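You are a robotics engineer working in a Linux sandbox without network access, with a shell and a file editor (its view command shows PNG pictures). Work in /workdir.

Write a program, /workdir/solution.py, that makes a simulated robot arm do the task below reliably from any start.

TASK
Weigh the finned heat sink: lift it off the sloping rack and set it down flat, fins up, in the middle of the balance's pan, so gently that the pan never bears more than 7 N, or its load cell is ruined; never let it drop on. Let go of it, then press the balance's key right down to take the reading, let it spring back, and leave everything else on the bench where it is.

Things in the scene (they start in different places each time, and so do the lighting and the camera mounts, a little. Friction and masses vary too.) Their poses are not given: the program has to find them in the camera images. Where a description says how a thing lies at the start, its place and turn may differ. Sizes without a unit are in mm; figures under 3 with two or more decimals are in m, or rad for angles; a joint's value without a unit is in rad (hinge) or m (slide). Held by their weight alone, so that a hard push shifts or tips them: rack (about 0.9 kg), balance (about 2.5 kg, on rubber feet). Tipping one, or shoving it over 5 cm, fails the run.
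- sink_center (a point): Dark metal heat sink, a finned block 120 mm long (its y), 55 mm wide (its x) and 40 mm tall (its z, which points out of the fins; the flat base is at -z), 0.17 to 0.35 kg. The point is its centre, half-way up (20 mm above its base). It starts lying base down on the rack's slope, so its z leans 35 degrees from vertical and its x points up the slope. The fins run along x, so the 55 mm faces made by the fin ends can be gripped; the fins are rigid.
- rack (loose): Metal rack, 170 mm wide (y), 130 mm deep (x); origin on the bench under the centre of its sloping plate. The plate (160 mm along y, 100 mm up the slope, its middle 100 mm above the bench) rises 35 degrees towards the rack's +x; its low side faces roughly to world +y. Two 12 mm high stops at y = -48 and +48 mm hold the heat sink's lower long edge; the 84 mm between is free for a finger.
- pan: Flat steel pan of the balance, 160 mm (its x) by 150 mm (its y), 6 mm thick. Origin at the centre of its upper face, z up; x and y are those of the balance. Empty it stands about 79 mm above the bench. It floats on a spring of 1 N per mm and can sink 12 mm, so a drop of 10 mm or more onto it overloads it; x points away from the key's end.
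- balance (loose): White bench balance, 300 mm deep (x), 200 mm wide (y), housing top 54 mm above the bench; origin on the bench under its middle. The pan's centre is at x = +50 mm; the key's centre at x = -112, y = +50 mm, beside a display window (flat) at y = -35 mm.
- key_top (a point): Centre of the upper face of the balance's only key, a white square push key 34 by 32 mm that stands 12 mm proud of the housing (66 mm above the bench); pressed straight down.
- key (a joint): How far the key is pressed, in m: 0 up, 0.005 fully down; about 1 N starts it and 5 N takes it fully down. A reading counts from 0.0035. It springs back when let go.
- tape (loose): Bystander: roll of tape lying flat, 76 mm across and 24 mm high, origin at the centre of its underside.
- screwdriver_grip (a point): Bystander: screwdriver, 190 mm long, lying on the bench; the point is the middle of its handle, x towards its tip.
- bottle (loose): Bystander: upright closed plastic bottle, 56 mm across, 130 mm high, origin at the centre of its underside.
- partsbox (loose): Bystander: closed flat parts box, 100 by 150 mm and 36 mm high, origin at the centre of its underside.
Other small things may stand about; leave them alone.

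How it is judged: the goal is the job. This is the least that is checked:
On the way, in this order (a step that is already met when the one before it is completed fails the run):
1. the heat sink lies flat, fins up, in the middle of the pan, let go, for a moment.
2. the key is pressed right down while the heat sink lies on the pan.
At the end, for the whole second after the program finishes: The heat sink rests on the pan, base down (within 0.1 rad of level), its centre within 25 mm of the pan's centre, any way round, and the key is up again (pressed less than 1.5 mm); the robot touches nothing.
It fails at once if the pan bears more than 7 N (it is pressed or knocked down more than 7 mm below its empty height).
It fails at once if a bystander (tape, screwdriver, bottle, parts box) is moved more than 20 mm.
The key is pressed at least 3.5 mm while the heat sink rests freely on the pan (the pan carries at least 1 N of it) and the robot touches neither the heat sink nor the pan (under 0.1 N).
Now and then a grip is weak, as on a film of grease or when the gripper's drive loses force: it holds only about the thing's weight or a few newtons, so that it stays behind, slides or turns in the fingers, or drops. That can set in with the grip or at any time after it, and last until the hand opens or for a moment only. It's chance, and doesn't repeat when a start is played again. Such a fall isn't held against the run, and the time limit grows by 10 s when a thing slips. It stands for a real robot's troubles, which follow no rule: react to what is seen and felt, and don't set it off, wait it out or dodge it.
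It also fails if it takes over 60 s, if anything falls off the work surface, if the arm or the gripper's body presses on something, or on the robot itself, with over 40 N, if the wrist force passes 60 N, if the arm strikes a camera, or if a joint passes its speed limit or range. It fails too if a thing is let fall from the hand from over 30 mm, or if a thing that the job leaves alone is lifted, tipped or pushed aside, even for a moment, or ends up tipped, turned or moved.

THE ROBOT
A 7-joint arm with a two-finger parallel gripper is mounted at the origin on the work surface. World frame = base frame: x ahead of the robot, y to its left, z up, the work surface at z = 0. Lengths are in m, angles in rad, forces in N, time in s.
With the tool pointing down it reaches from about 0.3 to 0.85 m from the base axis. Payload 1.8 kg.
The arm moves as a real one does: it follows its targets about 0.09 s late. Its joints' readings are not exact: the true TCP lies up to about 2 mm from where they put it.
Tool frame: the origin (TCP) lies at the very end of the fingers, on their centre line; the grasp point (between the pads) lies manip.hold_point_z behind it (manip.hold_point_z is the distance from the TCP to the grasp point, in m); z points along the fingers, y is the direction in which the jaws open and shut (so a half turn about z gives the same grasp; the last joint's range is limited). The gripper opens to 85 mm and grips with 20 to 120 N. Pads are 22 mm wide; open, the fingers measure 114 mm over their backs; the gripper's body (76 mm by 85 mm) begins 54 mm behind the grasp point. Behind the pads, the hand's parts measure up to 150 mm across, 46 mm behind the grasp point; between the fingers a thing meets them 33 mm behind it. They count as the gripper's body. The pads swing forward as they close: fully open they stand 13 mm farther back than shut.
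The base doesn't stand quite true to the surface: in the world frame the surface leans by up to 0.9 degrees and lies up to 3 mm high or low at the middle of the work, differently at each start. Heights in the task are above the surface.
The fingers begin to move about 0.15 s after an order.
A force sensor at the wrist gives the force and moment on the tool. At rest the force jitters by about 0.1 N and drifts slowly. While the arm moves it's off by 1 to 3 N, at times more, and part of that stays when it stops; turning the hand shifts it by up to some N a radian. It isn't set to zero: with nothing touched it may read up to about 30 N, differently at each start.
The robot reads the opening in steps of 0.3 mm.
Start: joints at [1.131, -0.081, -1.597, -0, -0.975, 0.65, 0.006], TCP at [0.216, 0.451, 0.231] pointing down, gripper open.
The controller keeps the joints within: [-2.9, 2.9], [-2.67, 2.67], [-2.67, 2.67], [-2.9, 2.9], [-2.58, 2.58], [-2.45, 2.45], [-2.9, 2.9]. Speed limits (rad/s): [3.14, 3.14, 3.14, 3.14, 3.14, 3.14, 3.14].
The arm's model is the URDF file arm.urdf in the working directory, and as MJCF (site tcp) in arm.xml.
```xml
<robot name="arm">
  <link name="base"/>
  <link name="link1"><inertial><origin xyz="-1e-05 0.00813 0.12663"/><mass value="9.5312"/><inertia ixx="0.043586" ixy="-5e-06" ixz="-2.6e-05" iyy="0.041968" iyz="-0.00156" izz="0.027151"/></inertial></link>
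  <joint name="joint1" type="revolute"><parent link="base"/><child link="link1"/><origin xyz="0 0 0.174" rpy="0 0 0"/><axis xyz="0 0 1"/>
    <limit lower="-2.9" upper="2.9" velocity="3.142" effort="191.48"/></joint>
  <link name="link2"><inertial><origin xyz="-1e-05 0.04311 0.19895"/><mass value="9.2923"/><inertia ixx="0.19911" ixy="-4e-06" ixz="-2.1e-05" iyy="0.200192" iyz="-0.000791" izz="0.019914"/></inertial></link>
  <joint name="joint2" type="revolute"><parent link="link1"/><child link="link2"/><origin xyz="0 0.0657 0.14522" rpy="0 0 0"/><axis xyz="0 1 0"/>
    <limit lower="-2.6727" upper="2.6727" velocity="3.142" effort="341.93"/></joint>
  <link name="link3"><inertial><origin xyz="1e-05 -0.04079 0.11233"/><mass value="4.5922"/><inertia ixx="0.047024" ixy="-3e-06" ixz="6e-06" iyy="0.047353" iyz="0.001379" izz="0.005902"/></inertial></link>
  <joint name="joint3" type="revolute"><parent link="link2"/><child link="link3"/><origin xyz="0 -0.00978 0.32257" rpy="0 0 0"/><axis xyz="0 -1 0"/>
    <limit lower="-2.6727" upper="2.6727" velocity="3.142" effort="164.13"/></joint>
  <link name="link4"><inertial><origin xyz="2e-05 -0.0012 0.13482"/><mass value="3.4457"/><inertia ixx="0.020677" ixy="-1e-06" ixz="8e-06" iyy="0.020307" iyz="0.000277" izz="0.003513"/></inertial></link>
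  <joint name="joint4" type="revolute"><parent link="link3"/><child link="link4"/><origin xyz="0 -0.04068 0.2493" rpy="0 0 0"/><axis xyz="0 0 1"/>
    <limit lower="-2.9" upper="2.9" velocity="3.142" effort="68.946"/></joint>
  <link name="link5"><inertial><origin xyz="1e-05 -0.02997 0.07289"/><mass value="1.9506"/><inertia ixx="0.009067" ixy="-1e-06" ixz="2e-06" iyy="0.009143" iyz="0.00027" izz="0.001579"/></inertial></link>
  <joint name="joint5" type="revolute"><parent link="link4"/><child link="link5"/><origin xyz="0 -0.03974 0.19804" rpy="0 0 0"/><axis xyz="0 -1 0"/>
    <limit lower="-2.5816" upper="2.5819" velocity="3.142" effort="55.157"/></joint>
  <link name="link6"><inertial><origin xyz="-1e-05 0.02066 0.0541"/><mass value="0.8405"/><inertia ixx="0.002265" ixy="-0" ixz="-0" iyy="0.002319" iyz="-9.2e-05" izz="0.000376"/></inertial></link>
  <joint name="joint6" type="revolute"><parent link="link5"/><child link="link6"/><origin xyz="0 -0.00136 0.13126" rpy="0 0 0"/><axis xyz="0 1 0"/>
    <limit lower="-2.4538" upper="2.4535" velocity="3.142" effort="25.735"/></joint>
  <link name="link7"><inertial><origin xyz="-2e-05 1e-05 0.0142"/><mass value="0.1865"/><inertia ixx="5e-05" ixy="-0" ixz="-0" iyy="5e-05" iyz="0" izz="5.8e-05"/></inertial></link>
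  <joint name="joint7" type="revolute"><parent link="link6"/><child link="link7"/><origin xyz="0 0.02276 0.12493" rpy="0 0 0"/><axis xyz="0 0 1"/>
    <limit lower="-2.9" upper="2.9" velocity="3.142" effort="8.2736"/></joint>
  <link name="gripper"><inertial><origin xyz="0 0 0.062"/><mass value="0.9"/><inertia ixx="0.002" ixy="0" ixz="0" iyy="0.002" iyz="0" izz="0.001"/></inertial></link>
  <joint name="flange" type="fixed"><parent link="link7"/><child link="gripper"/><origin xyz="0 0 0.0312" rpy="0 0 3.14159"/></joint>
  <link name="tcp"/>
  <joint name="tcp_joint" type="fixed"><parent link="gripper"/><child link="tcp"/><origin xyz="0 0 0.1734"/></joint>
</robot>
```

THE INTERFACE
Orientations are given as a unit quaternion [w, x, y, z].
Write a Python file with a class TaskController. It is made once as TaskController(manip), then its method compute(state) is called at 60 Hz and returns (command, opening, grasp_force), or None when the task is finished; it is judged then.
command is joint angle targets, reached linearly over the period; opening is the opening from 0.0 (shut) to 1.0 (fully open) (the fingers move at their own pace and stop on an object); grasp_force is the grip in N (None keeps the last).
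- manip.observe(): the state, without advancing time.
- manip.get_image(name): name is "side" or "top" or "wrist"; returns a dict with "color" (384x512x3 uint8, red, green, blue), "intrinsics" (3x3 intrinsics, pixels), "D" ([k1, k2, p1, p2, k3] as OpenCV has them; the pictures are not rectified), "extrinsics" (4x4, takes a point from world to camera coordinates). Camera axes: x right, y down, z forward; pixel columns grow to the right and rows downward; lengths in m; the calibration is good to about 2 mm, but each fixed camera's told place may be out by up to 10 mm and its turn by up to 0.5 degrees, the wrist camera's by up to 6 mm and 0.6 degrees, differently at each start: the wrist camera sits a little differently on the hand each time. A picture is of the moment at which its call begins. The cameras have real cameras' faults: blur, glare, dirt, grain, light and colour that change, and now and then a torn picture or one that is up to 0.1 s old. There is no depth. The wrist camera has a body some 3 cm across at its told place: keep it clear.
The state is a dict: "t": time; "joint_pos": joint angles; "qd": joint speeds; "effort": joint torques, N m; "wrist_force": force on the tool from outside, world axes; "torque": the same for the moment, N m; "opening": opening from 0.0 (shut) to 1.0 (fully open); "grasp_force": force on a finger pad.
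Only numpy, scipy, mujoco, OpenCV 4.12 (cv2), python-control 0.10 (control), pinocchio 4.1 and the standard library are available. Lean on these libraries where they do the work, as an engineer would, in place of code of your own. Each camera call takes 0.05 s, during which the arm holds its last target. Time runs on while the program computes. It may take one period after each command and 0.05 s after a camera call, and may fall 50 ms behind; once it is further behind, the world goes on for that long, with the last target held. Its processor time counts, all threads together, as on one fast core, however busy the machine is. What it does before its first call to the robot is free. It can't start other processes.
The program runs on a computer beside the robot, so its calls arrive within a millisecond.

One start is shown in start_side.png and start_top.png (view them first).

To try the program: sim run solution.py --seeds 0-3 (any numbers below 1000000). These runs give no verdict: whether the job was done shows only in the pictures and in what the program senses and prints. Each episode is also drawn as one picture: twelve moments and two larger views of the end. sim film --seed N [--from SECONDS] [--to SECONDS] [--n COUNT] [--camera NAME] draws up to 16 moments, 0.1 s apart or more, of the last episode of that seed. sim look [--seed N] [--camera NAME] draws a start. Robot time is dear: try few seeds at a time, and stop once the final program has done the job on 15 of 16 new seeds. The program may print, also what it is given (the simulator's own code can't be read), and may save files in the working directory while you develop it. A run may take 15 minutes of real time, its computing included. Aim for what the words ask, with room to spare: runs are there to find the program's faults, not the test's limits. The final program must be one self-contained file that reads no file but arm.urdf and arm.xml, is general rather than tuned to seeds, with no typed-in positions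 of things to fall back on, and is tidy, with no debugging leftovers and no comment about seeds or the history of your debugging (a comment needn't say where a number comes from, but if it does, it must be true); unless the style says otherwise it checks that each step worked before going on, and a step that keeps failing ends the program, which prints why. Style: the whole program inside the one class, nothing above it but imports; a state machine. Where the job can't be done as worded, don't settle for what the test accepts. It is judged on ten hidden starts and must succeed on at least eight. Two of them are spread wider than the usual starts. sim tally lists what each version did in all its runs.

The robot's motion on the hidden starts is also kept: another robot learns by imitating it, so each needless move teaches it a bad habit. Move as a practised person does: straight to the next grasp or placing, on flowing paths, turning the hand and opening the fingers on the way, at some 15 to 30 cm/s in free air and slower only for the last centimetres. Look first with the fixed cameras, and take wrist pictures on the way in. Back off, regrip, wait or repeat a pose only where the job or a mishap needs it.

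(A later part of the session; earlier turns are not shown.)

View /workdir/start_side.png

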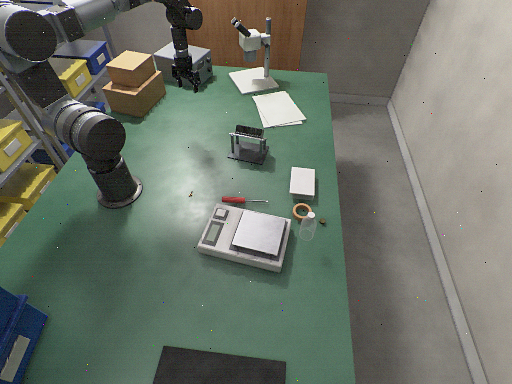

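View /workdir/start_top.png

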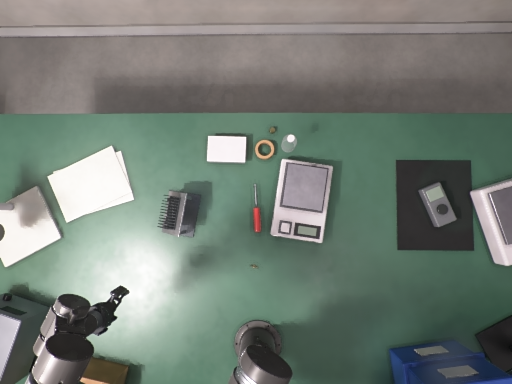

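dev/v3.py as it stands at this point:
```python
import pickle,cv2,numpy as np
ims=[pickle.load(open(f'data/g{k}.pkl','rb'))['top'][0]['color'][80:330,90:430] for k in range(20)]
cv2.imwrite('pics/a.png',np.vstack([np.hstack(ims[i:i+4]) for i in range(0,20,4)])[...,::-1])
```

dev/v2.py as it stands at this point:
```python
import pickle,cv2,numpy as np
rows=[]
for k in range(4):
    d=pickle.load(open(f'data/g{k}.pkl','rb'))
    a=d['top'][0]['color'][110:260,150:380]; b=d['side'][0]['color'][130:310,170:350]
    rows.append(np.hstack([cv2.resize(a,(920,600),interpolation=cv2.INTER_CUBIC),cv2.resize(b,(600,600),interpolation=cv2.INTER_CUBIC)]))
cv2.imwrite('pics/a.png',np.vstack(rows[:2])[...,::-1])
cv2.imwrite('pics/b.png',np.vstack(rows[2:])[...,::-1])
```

```bash
cd /workdir; cat > dev/perc.py <<'E'
import cv2
import mujoco
import numpy as np


class TaskController:
    # Layout of the estimated vector.
    BENCH = slice(0, 3)
    PLACE = {"rack": slice(3, 6), "balance": slice(6, 9)}
    SINK = slice(9, 15)
    CAMERA = {"top": slice(15, 21), "side": slice(21, 27), "wrist": slice(27, 33)}
    SHOT = slice(33, 39)
    BINS = 8
    D = dict(plate_t=5, plate_z=0, base_t=6, seat_x=-2.5, fin_t=2.5, sink_base=6, well_x=170, well_y=160, well_z=55,
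             bezel_x=48, bezel_y=46, disp_x=50, disp_y=100, win_x=32, win_y=72, pan_z=79, tip_z=-13, pad_t=7, pad_y=42.5, house_b=6)

    def __init__(self, manip):
        cv2.setNumThreads(1)
        self.manip = manip
        self.arm = mujoco.MjModel.from_xml_path("arm.xml")
        self.arm_data = mujoco.MjData(self.arm)
        self.build_models()
        self.lens_maps = {}
        self.reset_estimate()

    @staticmethod
    def pose(position=(0, 0, 0), rotvec=(0, 0, 0)):
        T = np.eye(4)
        T[:3, :3] = cv2.Rodrigues(np.array(rotvec, float))[0]
        T[:3, 3] = position
        return T

    @staticmethod
    def apply(T, points):
        return points @ T[:3, :3].T + T[:3, 3]

    def tool_pose(self, q):
        self.arm_data.qpos[:] = q
        mujoco.mj_kinematics(self.arm, self.arm_data)
        T = np.eye(4)
        T[:3, :3] = self.arm_data.site_xmat[0].reshape(3, 3)
        T[:3, 3] = self.arm_data.site_xpos[0]
        return T

    def box(self, centre, size, frame=np.eye(4)):
        return frame @ self.pose(np.array(centre) / 1000), np.array(size) / 2000

    def outline(self, box, spacing, top_only=False, axes=(0, 1, 2), sign=0):
        T, half = box
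        rows = []
        for axis in axes:
            b, c = [i for i in range(3) if i != axis]
            if half[axis] < 0.003 or (top_only and axis == 2):
                continue
            count = max(2, round(2000 * half[axis] / spacing))
            for side_b in (-1, 1):
                for side_c in (1,) if top_only else (-1, 1):
                    points = np.zeros((count, 3))
                    points[:, axis] = half[axis] * ((2 * np.arange(count) + 1) / count - 1) * 0.92
                    points[:, b], points[:, c] = side_b * half[b], side_c * half[c]
                    along = T[:3, axis] * side_b * (1 if axis == 0 else -1)
                    rows.append(np.c_[self.apply(T, points), np.tile(np.r_[along, sign], (count, 1))])
        return np.vstack(rows)

    def build_models(self):
        D = self.D
        box, outline = self.box, self.outline
        slope = self.pose((0, 0, 0.1), (0, -np.radians(35), 0)) @ self.pose((0, 0, D['plate_z'] / 1000))
        self.rack_seat = slope @ self.pose((D['seat_x'] / 1000, 0, 0.02))
        foot = box((0, 0, D['base_t'] / 2), (130, 170, D['base_t']))
        plate = box((0, 0, -D['plate_t'] / 2), (100, 160, D['plate_t']), slope)
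        block = box((0, 0, 0), (55, 120, 40))
        base = box((0, 0, -20 + D['sink_base'] / 2), (55, 120, D['sink_base']))
        h = 60 - D['fin_t'] / 2
        fins = [box((0, y, D['sink_base'] / 2), (55, D['fin_t'], 40 - D['sink_base'])) for y in np.linspace(-h, h, 12)]
        housing = box((0, 0, 27 + D['house_b'] / 2), (300, 200, 54 - D['house_b']))
        pan = box((50, 0, D['pan_z'] - 3), (160, 150, 6))
        key = box((-112, 50, 60), (34, 32, 12))
        well = box((50, 0, D['well_z']), (D['well_x'], D['well_y'], 0))
        bezel = box((-112, 50, 55), (D['bezel_x'], D['bezel_y'], 0))
        display = box((-112, -35, 55), (D['disp_x'], D['disp_y'], 0))
        window = box((-112, -35, 55), (D['win_x'], D['win_y'], 0))
        pads = [box((0, s * (D['pad_y'] + D['pad_t'] / 2), D['tip_z'] - 15), (22, D['pad_t'], 30)) for s in (-1, 1)]
        self.solids = {"rack": [foot, plate], "sink": [block], "balance": [housing, pan, key], "fingers": pads}
        self.edges = {
            "rack": np.vstack([outline(foot, 14, True), outline(plate, 10, True)]),
            "sink": outline(block, 9),
            "fins": np.vstack([outline(base, 8, axes=(1,)), outline(base, 12, axes=(0,))] + [outline(f, 14, True) for f in fins]
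                              + [outline(f, 12, axes=(2,)) for f in (fins[0], fins[-1])]),
            "balance": np.vstack([outline(housing, 22), outline(pan, 18, True), outline(well, 24, True, sign=-1),
                                  outline(key, 10, True, sign=1), outline(bezel, 12, True, sign=-1),
                                  outline(display, 12, True, sign=-1), outline(window, 12, True, sign=1)]),
            "fingers": np.vstack([outline(p, 3) for p in pads]),
        }

    def reset_estimate(self):
        self.x = np.zeros(39)
        sigma = np.zeros(39)
        sigma[self.BENCH] = 0.002, 0.007, 0.007
        for place in self.PLACE.values():
            sigma[place] = 0.05, 0.05, 0.2
        sigma[self.SINK] = 0.0005, 0.008, 0.0002, 0.002, 0.002, 0.005
        for name, camera in self.CAMERA.items():
            sigma[camera] = np.repeat((0.003, 0.005) if name == "wrist" else (0.005, 0.004), 3)
        sigma[self.SHOT] = 1e-4
        self.P = np.diag(sigma ** 2)
        self.support, self.seat = "rack", self.rack_seat

    def body_pose(self, name, x=None, tool=None):
        x = self.x if x is None else x
        if name == "fingers":
            return tool
        if name == "bench":
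            height, roll, pitch = x[self.BENCH]
            return self.pose((0, 0, height + 0.55 * pitch), (roll, pitch, 0))
        if name == "sink":
            offset = x[self.SINK]
            return self.body_pose(self.support, x, tool) @ self.seat @ self.pose(offset[:3], offset[3:])
        px, py, yaw = x[self.PLACE[name]]
        return self.body_pose("bench", x) @ self.pose((px, py, 0), (0, 0, yaw))

    def view_of(self, shot, name, x=None):
        x = self.x if x is None else x
        mount = x[self.CAMERA[shot["name"]]]
        camera = shot["camera"] @ self.pose(mount[:3], mount[3:])
        if name != "fingers" and not (name == "sink" and self.support == "fingers"):
            camera = camera @ self.pose(x[self.SHOT][:3], x[self.SHOT][3:])
        return np.linalg.inv(camera) @ self.body_pose(name, x, shot["tool"])

    def develop(self, name, raw, state):
        K = np.array(raw["intrinsics"], float)
        if name not in self.lens_maps:
            self.lens_maps[name] = cv2.initUndistortRectifyMap(K, np.array(raw["D"], float), None, K, (512, 384), cv2.CV_16SC2)
        image = cv2.remap(raw["color"], *self.lens_maps[name], cv2.INTER_LINEAR, borderMode=cv2.BORDER_REPLICATE)
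        image = cv2.GaussianBlur(image.astype(np.float32), (0, 0), 1.0 if name == "wrist" else 0.6)
        tool = self.tool_pose(state["joint_pos"])
        camera = np.linalg.inv(raw["extrinsics"])
        drift = np.zeros(6)
        if name == "wrist":
            step = np.linalg.inv(camera) @ self.tool_pose(state["joint_pos"] + 0.01 * state["qd"]) @ np.linalg.inv(tool) @ camera
            drift = np.r_[step[:3, 3], cv2.Rodrigues(step[:3, :3])[0].ravel()] / 0.01
        return {"name": name, "image": image, "K": K, "camera": camera, "tool": tool, "drift": drift,
                "opening": state["opening"], "field": self.edge_field(image)}

    def edge_field(self, image):
        gx, gy = cv2.Sobel(image, cv2.CV_32F, 1, 0, scale=1 / 8), cv2.Sobel(image, cv2.CV_32F, 0, 1, scale=1 / 8)
        ones = np.ones((1, 3), np.float32) / 3
        xx, yy, xy = (cv2.transform(a, ones) for a in (gx * gx, gy * gy, gx * gy))
        energy = xx + yy
        scale = 1 / (energy + cv2.blur(energy, (15, 15)) + 4 * np.median(energy[::8, ::8]) + 0.5)
        return cv2.merge([(xx - yy) * scale, 2 * xy * scale])

    @staticmethod
    def project(shot, points):
        K = shot["K"]
        return points[..., :2] / np.maximum(points[..., 2:], 0.02) * K[(0, 1), (0, 1)] + K[:2, 2]

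    def hidden(self, points, T, half):
        eye = -T[:3, 3] @ T[:3, :3]
        rays = points @ T[:3, :3] + 1e-12
        a, b = (-half - eye) / rays, (half - eye) / rays
        enter, leave = np.minimum(a, b).max(1), np.maximum(a, b).min(1)
        return (enter < leave) & (enter < 1) & (leave > 0)

    def pixels(self, shot, view, edges):
        points = self.apply(view, edges[:, :3])
        uv = self.project(shot, points)
        along = self.project(shot, points + 0.001 * edges[:, 3:6] @ view[:3, :3].T) - uv
        return uv, along / (np.linalg.norm(along, axis=1, keepdims=True) + 1e-9)

    def visible_edges(self, shot, name, others, x=None):
        edges = self.edges["fins" if name == "sink" and shot["name"] == "wrist" else name]
        points = self.apply(self.view_of(shot, name, x), edges[:, :3])
        uv = self.project(shot, points)
        seen = (points[:, 2] > 0.03) & (uv > 6).all(1) & (uv < (506, 378)).all(1)
        for other in {name, *others}:
            view = self.view_of(shot, other, x)
            for T, half in self.solids[other]:
                seen &= ~self.hidden(points, view @ T, half - 0.0004)
        if shot["name"] == "wrist" and name != "fingers":
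            view = self.view_of(shot, "fingers", x)
            gap = 85 * shot["opening"]
            parts = [self.box((0, 0, -105), (76, 170, 60))]
            for side in (-1, 1):
                parts.append(self.box((0, side * (gap / 2 + 6), -28), (26, 15, 44)))
                parts.append(self.box((0, side * (gap / 2 + 15), -62), (42, 50, 44)))
            for T, half in parts:
                seen &= ~self.hidden(points, view @ T, half)
        return edges[seen]

    def edge_scores(self, field, u, v, along):
        samples = cv2.remap(field, u.astype(np.float32, copy=False), v.astype(np.float32, copy=False), cv2.INTER_NEAREST)
        wanted = np.c_[along[:, 1] ** 2 - along[:, 0] ** 2, -2 * along[:, 0] * along[:, 1]].astype(np.float32)
        return samples.reshape(len(u), -1) @ wanted.ravel() / len(along)

    def best_shift(self, shot, names, others, reach, x=None):
        parts = [self.pixels(shot, self.view_of(shot, n, x), self.visible_edges(shot, n, others, x)) for n in names]
        uv, along = (np.vstack(p) for p in zip(*parts))
        if len(uv) < 12:
            return np.zeros(2), 0.0
        steps = np.arange(-reach, reach + 1, 1 if reach <= 10 else 2)
        shifts = np.stack(np.meshgrid(steps, steps), -1).reshape(-1, 2).astype(np.float32)
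        uv = uv.astype(np.float32)
        field = cv2.GaussianBlur(shot["field"], (0, 0), 0.8)
        scores = self.edge_scores(field, uv[:, 0] + shifts[:, :1], uv[:, 1] + shifts[:, 1:], along)
        best = np.argmax(scores * (1 - 0.1 * (shifts ** 2).sum(1) / reach ** 2))
        return shifts[best], scores[best]

    def sweep(self, shot, names, trial_states, offsets, keep):
        """Best (score, state index, offset) of the bodies moved over the bench by the offsets."""
        field = cv2.GaussianBlur(shot["field"], (0, 0), 1.2)
        K = shot["K"].astype(np.float32)
        moves = (offsets @ self.view_of(shot, "bench")[:3, :2].T).astype(np.float32) @ K.T
        table = []
        for x in trial_states:
            points, along = [], []
            for name in names:
                view, edges = self.view_of(shot, name, x), self.visible_edges(shot, name, names, x)[::2]
                points.append(self.apply(view, edges[:, :3]))
                along.append(self.pixels(shot, view, edges)[1])
            points = np.vstack(points).astype(np.float32) @ K.T
            depth = moves[:, 2:] + points[:, 2]
            table.append(self.edge_scores(field, (moves[:, :1] + points[:, 0]) / depth,
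                                          (moves[:, 1:2] + points[:, 1]) / depth, np.vstack(along)))
        table = np.array(table)
        found = []
        for _ in range(keep):
            i, j = np.unravel_index(np.argmax(table), table.shape)
            found.append((table[i, j], i, offsets[j]))
            table[max(0, i - 1):i + 2, np.linalg.norm(offsets - offsets[j], axis=1) < 0.02] = -1
        return found

    def locate(self, top, side, names, yaws):
        place = self.PLACE[names[0]]
        states = np.tile(self.x, (len(yaws), 1))
        states[:, place] = [(0.56, 0, yaw) for yaw in yaws]
        offsets = np.mgrid[-0.26:0.27:0.008, -0.52:0.52:0.008].reshape(2, -1).T
        ranked = []
        for _, i, offset in self.sweep(top, names, states, offsets, 8):
            best = (-1, None)
            for turn in (-0.04, 0, 0.04):
                x = states[i].copy()
                x[place] += *offset, turn
                score = self.best_shift(top, names, names, 2, x)[1] + self.best_shift(side, names, names, 7, x)[1]
                best = max(best, (score, x), key=lambda b: b[0])
            ranked.append(best)
        self.dbg = [(round(float(s), 2), x[place].round(2).tolist()) for s, x in ranked]
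        score, self.x = max(ranked, key=lambda b: b[0])
        return score / 2

    def match_edges(self, shot, uv, along, sign, reach):
        normal = np.c_[-along[:, 1], along[:, 0]]
        steps = np.arange(-reach - 1, reach + 1.1, 0.5)
        line = uv[:, None] + steps[:, None] * normal[:, None]
        profile = sum(cv2.remap(shot["image"], (line + k * along[:, None]).astype(np.float32), None, cv2.INTER_LINEAR,
                                borderMode=cv2.BORDER_REPLICATE) for k in (-1.5, 0, 1.5)) / 3
        slope = profile[:, 2:] - profile[:, :-2]
        strength = np.linalg.norm(slope, axis=2)
        mid = strength[:, 1:-1]
        peak = (mid >= strength[:, :-2]) & (mid > strength[:, 2:]) & (slope[:, 1:-1].sum(2) * sign[:, None] >= 0)
        merit = peak * np.sqrt(mid) * np.exp(-(steps[2:-2] / reach) ** 2)
        rows, best = np.arange(len(uv)), merit.argmax(1)
        a, b, c = (strength[rows, best + k] for k in range(3))
        offset = steps[best + 2] + 0.25 * np.clip((c - a) / np.maximum(2 * b - a - c, 1e-6), -1, 1)
        return offset, normal, (merit[rows, best] > 0) * b ** 2 / (b ** 2 + 50)

    def refine(self, shot, groups, others, reach):
        jitter = np.repeat((0.0004, 0.001) if shot["name"] == "wrist" else (1e-4, 1e-4), 3)
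        x0, P0 = self.x.copy(), self.P.copy()
        x0[self.SHOT], P0[self.SHOT], P0[:, self.SHOT] = -0.01 * shot["drift"], 0, 0
        P0[self.SHOT, self.SHOT] = np.diag(jitter ** 2) + 0.04 ** 2 * np.outer(shot["drift"], shot["drift"])
        prior, x = np.linalg.inv(P0), x0.copy()
        bodies = []
        for names in groups:
            shift, _ = self.best_shift(shot, names, others, reach, x)
            for name in names:
                edges = self.visible_edges(shot, name, others, x)
                if len(edges) < 8:
                    continue
                base = self.project(shot, self.apply(self.view_of(shot, name, x), edges[:, :3]))
                J = np.zeros((len(edges), 2, len(x)))
                for i in np.r_[0:15, self.CAMERA[shot["name"]], self.SHOT]:
                    nudged = x.copy()
                    nudged[i] += 1e-5
                    J[..., i] = (self.project(shot, self.apply(self.view_of(shot, name, nudged), edges[:, :3])) - base) / 1e-5
                bodies.append((name, edges, shift, J))
        if not bodies:
            return {}
        for k, width in enumerate((5, 4, 3, 2.5) if shot["name"] == "wrist" else (3, 2.5, 2, 2)):
            rows = []
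            for name, edges, shift, J in bodies:
                uv, along = self.pixels(shot, self.view_of(shot, name, x), edges)
                shift = shift * (k == 0)
                offset, normal, weight = self.match_edges(shot, uv + shift, along, edges[:, 6], width)
                rows.append((np.einsum("ij,ijk->ik", normal, J), offset + normal @ shift, offset, weight))
            H, error, residual, weight = (np.concatenate(r) for r in zip(*rows))
            for _ in range(3):
                w = weight / (1 + (residual / (0.3 * width)) ** 2) / 2.0 ** 2
                information = prior + (H.T * w) @ H
                step = np.linalg.solve(information, H.T @ (w * error) + prior @ (x0 - x))
                residual = error - H @ step
            x = x + step
        self.x, self.P = x, np.linalg.inv(information)
        self.rows = [(b[0], b[1], r[2], r[3]) for b, r in zip(bodies, rows)]
        return {b[0]: round(float(np.mean(r[3] * (abs(r[2]) < 1.2))), 2) for b, r in zip(bodies, rows)}
E
cat > dev/draw.py <<'E'
import cv2,numpy as np
def draw(c,shot,names,others,z=3,crop=None,gam=.7):
    im=cv2.resize((255*(np.clip(shot['image'],0,255)/255)**gam).astype('u1'),None,fx=z,fy=z,interpolation=cv2.INTER_CUBIC)
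    allp=[]
    for n in names:
        e=c.visible_edges(shot,n,others)
        if not len(e): continue
        uv,al=c.pixels(shot,c.view_of(shot,n),e); allp.append(uv)
        for p,a in zip(uv,al):
            f=lambda q:tuple((((q+.5)*z-.5)*16).astype(int).tolist())
            cv2.line(im,f(p-a*.7),f(p+a*.7),{'sink':(255,255,0),'fingers':(0,255,255)}.get(n,(255,0,0)),1,cv2.LINE_AA,4)
    if crop:
        m=(np.vstack(allp).min(0)+np.vstack(allp).max(0))/2*z
        im=cv2.getRectSubPix(im,(crop[0]*z,crop[1]*z),tuple(m.round()))
    return im
def mont(ims,n,f='pics/a.png'):
    ims=list(ims)
    while len(ims)%n: ims.append(ims[0]*0)
    cv2.imwrite(f,np.vstack([np.hstack(ims[i:i+n]) for i in range(0,len(ims),n)])[...,::-1])
E
cat > dev/t1.py <<'E'
import sys,pickle,time; sys.path.insert(0,'dev')
from perc import *; from draw import *
np.set_printoptions(precision=1,suppress=True,linewidth=200)
A=[];B=[];F=[]
for k in range(20):
    d=pickle.load(open(f'data/g{k}.pkl','rb')); c=TaskController(None); t=time.process_time()
    top,side,wr=[c.develop(n,d[n][0],d['st']) for n in ('top','side','wrist')]
    s1=c.locate(top,side,['rack','sink'],np.radians(np.arange(-180,1,7.5))); d1=c.dbg
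    s2=c.locate(top,side,['balance'],np.radians(np.arange(-48,49,6))); d2=c.dbg
    t1=time.process_time()
    O=['rack','sink','balance'];G=[['rack','sink'],['balance']]
    r=c.refine(top,G,O,3); A.append(draw(c,top,O[:2],O,3,(70,70))); B.append(draw(c,top,O[2:],O,2,(100,100)))
    r2=c.refine(side,G,O,8); A.append(draw(c,side,O[:2],O,3,(70,70))); B.append(draw(c,side,O[2:],O,2,(100,100)))
    r3=c.refine(wr,[['fingers']],[],18); F.append(draw(c,wr,['fingers'],[],1,(300,120)))
    print(k,'%.2f %.2f t %.2f %.2f'%(s1,s2,t1-t,time.process_time()-t1),r,r2,r3,c.x[3:11]*1e3,c.x[27:30]*1e3); print('   ',sorted(d1)[::-1][:4])
mont(A,8);mont(B,8,'pics/b.png');mont(F,4,'pics/c.png')
E
OMP_NUM_THREADS=1 python dev/t1.py
```

View /workdir/pics/a.png

View /workdir/pics/b.png

```text
0 0.35 0.48 t 1.28 0.17 {'rack': 0.91, 'sink': 0.85, 'balance': 0.93} {'rack': 0.78, 'sink': 0.78, 'balance': 0.97} {'fingers': 0.46} [  523.   -321.6 -2188.9   549.1   201.2    85.9    -0.1     5.7] [-1.4 -2.5  0.4]
    [(0.7, [0.53, -0.33, -2.19]), (0.6, [0.51, -0.31, -2.19]), (0.39, [0.8, 0.14, -0.13]), (0.37, [0.64, 0.22, 0.0])]
1 0.33 0.51 t 0.79 0.18 {'rack': 0.83, 'sink': 0.83, 'balance': 0.96} {'rack': 0.83, 'sink': 0.83, 'balance': 0.94} {'fingers': 0.37} [  516.9   126.6 -1532.4   604.7  -159.7   -35.9    -0.1     4.4] [ 4.3 -1.7  0.6]
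    [(0.66, [0.52, 0.14, -1.53]), (0.48, [0.65, -0.19, -1.61]), (0.38, [0.52, -0.13, -0.04]), (0.37, [0.51, -0.16, -3.18])]
2 0.38 0.46 t 0.67 0.14 {'rack': 0.94, 'sink': 0.9, 'balance': 0.96} {'rack': 0.9, 'sink': 0.87, 'balance': 0.94} {'fingers': 0.36} [  620.8  -187.6 -1750.6   574.7   215.   -179.5    -0.1     0.7] [-0.4 -3.4 -2.1]
    [(0.75, [0.62, -0.19, -1.74]), (0.59, [0.6, -0.18, -1.74]), (0.42, [0.63, 0.24, -1.74]), (0.41, [0.62, 0.17, -1.7])]
3 0.37 0.49 t 0.72 0.17 {'rack': 0.84, 'sink': 0.87, 'balance': 0.95} {'rack': 0.85, 'sink': 0.87, 'balance': 0.95} {'fingers': 0.4} [  475.4   112.9 -1791.9   553.5  -160.5  -133.1    -0.1    -1.1] [0.2 0.5 2.8]
    [(0.75, [0.47, 0.11, -1.79]), (0.67, [0.47, 0.09, -1.79]), (0.41, [0.47, -0.16, -0.09]), (0.4, [0.6, -0.22, -1.74])]
4 0.30 0.45 t 1.14 0.33 {'rack': 0.83, 'sink': 0.8, 'balance': 0.88} {'rack': 0.9, 'sink': 0.84, 'balance': 0.91} {'fingers': 0.3} [  601.9  -117.9 -1922.3   471.1   314.2  -138.6    -0.1     6.4] [ 0.3  2.5 -2.1]
    [(0.61, [0.6, -0.11, -1.92]), (0.52, [0.59, -0.13, -1.96]), (0.47, [0.58, -0.1, -1.87]), (0.38, [0.61, -0.1, -1.74])]
5 0.34 0.47 t 1.04 0.27 {'rack': 0.83, 'sink': 0.81, 'balance': 0.97} {'rack': 0.83, 'sink': 0.77, 'balance': 0.87} {'fingers': 0.31} [  388.4   258.2 -2219.7   563.9  -216.5  -181.1    -0.      0.3] [-0.7  4.8 -0.8]
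    [(0.68, [0.39, 0.26, -2.23]), (0.46, [0.37, 0.25, -2.32]), (0.38, [0.75, 0.13, 0.04]), (0.38, [0.65, -0.23, -0.17])]
6 0.33 0.48 t 1.11 0.16 {'rack': 0.92, 'sink': 0.89, 'balance': 0.94} {'rack': 0.85, 'sink': 0.8, 'balance': 0.95} {'fingers': 0.27} [  500.2  -249.6 -1684.6   538.8   238.3   -68.6    -0.1    -4.6] [-3.1 -1.8 -0.4]
    [(0.65, [0.49, -0.26, -1.66]), (0.42, [0.79, 0.14, -0.17]), (0.33, [0.8, 0.17, -0.17]), (0.33, [0.44, 0.22, -3.14])]
7 0.38 0.50 t 0.73 0.17 {'rack': 0.78, 'sink': 0.95, 'balance': 0.91} {'rack': 0.91, 'sink': 0.92, 'balance': 0.94} {'fingers': 0.41} [  510.2   176.7 -2537.4   518.1  -315.7   132.5    -0.     -2.8] [1.9 0.2 1.7]
    [(0.75, [0.51, 0.18, -2.53]), (0.42, [0.38, -0.33, -3.01]), (0.4, [0.56, -0.34, -1.44]), (0.35, [0.8, 0.14, 0.04])]
8 0.35 0.49 t 0.96 0.17 {'rack': 0.85, 'sink': 0.88, 'balance': 0.96} {'rack': 0.79, 'sink': 0.83, 'balance': 0.97} {'fingers': 0.32} [  485.7  -297.  -1886.7   534.7   258.    -61.     -0.1    -3.1] [ 2.7 -1.2  0.8]
    [(0.71, [0.48, -0.3, -1.87]), (0.42, [0.48, -0.3, -2.05]), (0.39, [0.81, 0.09, -0.22]), (0.34, [0.45, 0.22, -0.04])]
9 0.27 0.48 t 1.28 0.29 {'rack': 0.8, 'sink': 0.8, 'balance': 0.91} {'rack': 0.82, 'sink': 0.9, 'balance': 0.89} {'fingers': 0.34} [  508.    274.  -1569.7   506.7  -255.7   169.4    -0.      2.2] [-1.6  0.2  1.1]
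    [(0.55, [0.52, 0.27, -1.57]), (0.44, [0.56, -0.22, -1.35]), (0.39, [0.57, -0.28, -1.44]), (0.36, [0.8, 0.14, -0.09])]
10 0.34 0.47 t 0.97 0.18 {'rack': 0.94, 'sink': 0.92, 'balance': 0.96} {'rack': 0.8, 'sink': 0.6, 'balance': 0.95} {'fingers': 0.4} [  514.8  -145.1 -1926.    606.3   269.4   131.3    -0.      4.1] [ 4.  -1.6 -2.7]
    [(0.67, [0.52, -0.15, -1.92]), (0.48, [0.52, -0.13, -1.92]), (0.4, [0.77, -0.01, -0.52]), (0.37, [0.52, 0.24, -3.01])]
11 0.29 0.44 t 0.96 0.18 {'rack': 0.62, 'sink': 0.65, 'balance': 0.83} {'rack': 0.78, 'sink': 0.62, 'balance': 0.93} {'fingers': 0.4} [  496.6  -275.  -2615.8   595.3   227.5  -146.7    -0.      0.4] [-0.7 -3.4 -1.5]
    [(0.59, [0.49, -0.27, -2.62]), (0.48, [0.52, -0.26, -2.62]), (0.37, [0.8, 0.14, -0.09]), (0.32, [0.83, 0.14, -0.13])]
12 0.31 0.48 t 0.69 0.18 {'rack': 0.84, 'sink': 0.83, 'balance': 0.92} {'rack': 0.89, 'sink': 0.71, 'balance': 0.97} {'fingers': 0.21} [  551.    273.4 -2233.6   496.6  -228.2  -152.8    -0.1    -6.7] [-1.3 -0.4 -1. ]
    [(0.63, [0.55, 0.28, -2.27]), (0.39, [0.59, -0.25, -0.13]), (0.38, [0.42, -0.22, -0.13]), (0.37, [0.55, -0.27, -1.7])]
13 0.32 0.50 t 0.91 0.18 {'rack': 0.79, 'sink': 0.83, 'balance': 0.94} {'rack': 0.86, 'sink': 0.93, 'balance': 0.9} {'fingers': 0.48} [  517.1   303.4 -1908.8   581.6  -303.5  -199.6    -0.     -2.3] [-2.1  0.   2.9]
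    [(0.63, [0.52, 0.3, -1.92]), (0.5, [0.64, -0.28, -1.74]), (0.42, [0.64, -0.34, -1.79]), (0.39, [0.5, -0.29, -0.17])]
14 0.33 0.50 t 0.67 0.26 {'rack': 0.86, 'sink': 0.51, 'balance': 0.89} {'rack': 0.8, 'sink': 0.97, 'balance': 0.94} {'fingers': 0.4} [  586.9   336.9 -1208.7   491.8  -301.2    92.1    -0.      3.6] [-0.7 -1.6  0.6]
    [(0.65, [0.59, 0.34, -1.22]), (0.45, [0.52, -0.26, -1.48]), (0.39, [0.81, 0.16, -0.09]), (0.39, [0.4, -0.32, -3.05])]
15 0.38 0.48 t 0.93 0.31 {'rack': 0.87, 'sink': 0.86, 'balance': 0.95} {'rack': 0.88, 'sink': 0.71, 'balance': 0.94} {'fingers': 0.46} [  493.1  -236.9 -2546.4   490.    191.6   -65.7    -0.      4.9] [5.4 0.7 3.9]
    [(0.77, [0.5, -0.24, -2.53]), (0.63, [0.48, -0.22, -2.53]), (0.51, [0.48, -0.24, -2.71]), (0.32, [0.4, 0.21, -3.14])]
16 0.32 0.48 t 0.95 0.18 {'rack': 0.94, 'sink': 0.71, 'balance': 0.96} {'rack': 0.84, 'sink': 0.92, 'balance': 0.96} {'fingers': 0.35} [  583.8   224.6 -1670.9   641.2  -119.4   140.3    -0.     -2.7] [ 1.4 -2.9  2.2]
    [(0.63, [0.58, 0.22, -1.7]), (0.38, [0.54, -0.12, -3.01]), (0.37, [0.55, -0.14, -2.97]), (0.36, [0.7, -0.16, -1.44])]
17 0.36 0.47 t 0.86 0.18 {'rack': 0.97, 'sink': 0.91, 'balance': 0.9} {'rack': 0.86, 'sink': 0.81, 'balance': 0.96} {'fingers': 0.38} [  596.8  -200.5 -1839.4   449.4   248.4    42.6    -0.1    -2.4] [1.7 2.9 3.9]
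    [(0.72, [0.6, -0.19, -1.83]), (0.57, [0.57, -0.19, -1.83]), (0.53, [0.62, -0.2, -1.83]), (0.53, [0.59, -0.22, -1.83])]
18 0.37 0.47 t 0.97 0.18 {'rack': 0.94, 'sink': 0.66, 'balance': 0.93} {'rack': 0.87, 'sink': 0.91, 'balance': 0.95} {'fingers': 0.28} [  625.7   346.5 -1275.5   585.3  -193.     48.8     0.     -4.7] [-0.3 -3.5  2.4]
    [(0.75, [0.63, 0.34, -1.27]), (0.42, [0.5, -0.2, -3.1]), (0.37, [0.64, -0.23, -1.53]), (0.37, [0.5, -0.18, 0.04])]
19 0.39 0.49 t 0.73 0.15 {'rack': 0.87, 'sink': 0.84, 'balance': 0.99} {'rack': 0.93, 'sink': 0.88, 'balance': 0.96} {'fingers': 0.34} [  425.7   153.4 -2005.6   546.   -147.3    22.7    -0.1     2.7] [ 3.4 -1.2 -0.1]
    [(0.77, [0.43, 0.16, -2.0]), (0.47, [0.6, -0.11, -1.57]), (0.44, [0.6, -0.18, -1.57]), (0.41, [0.46, -0.15, -3.14])]
```

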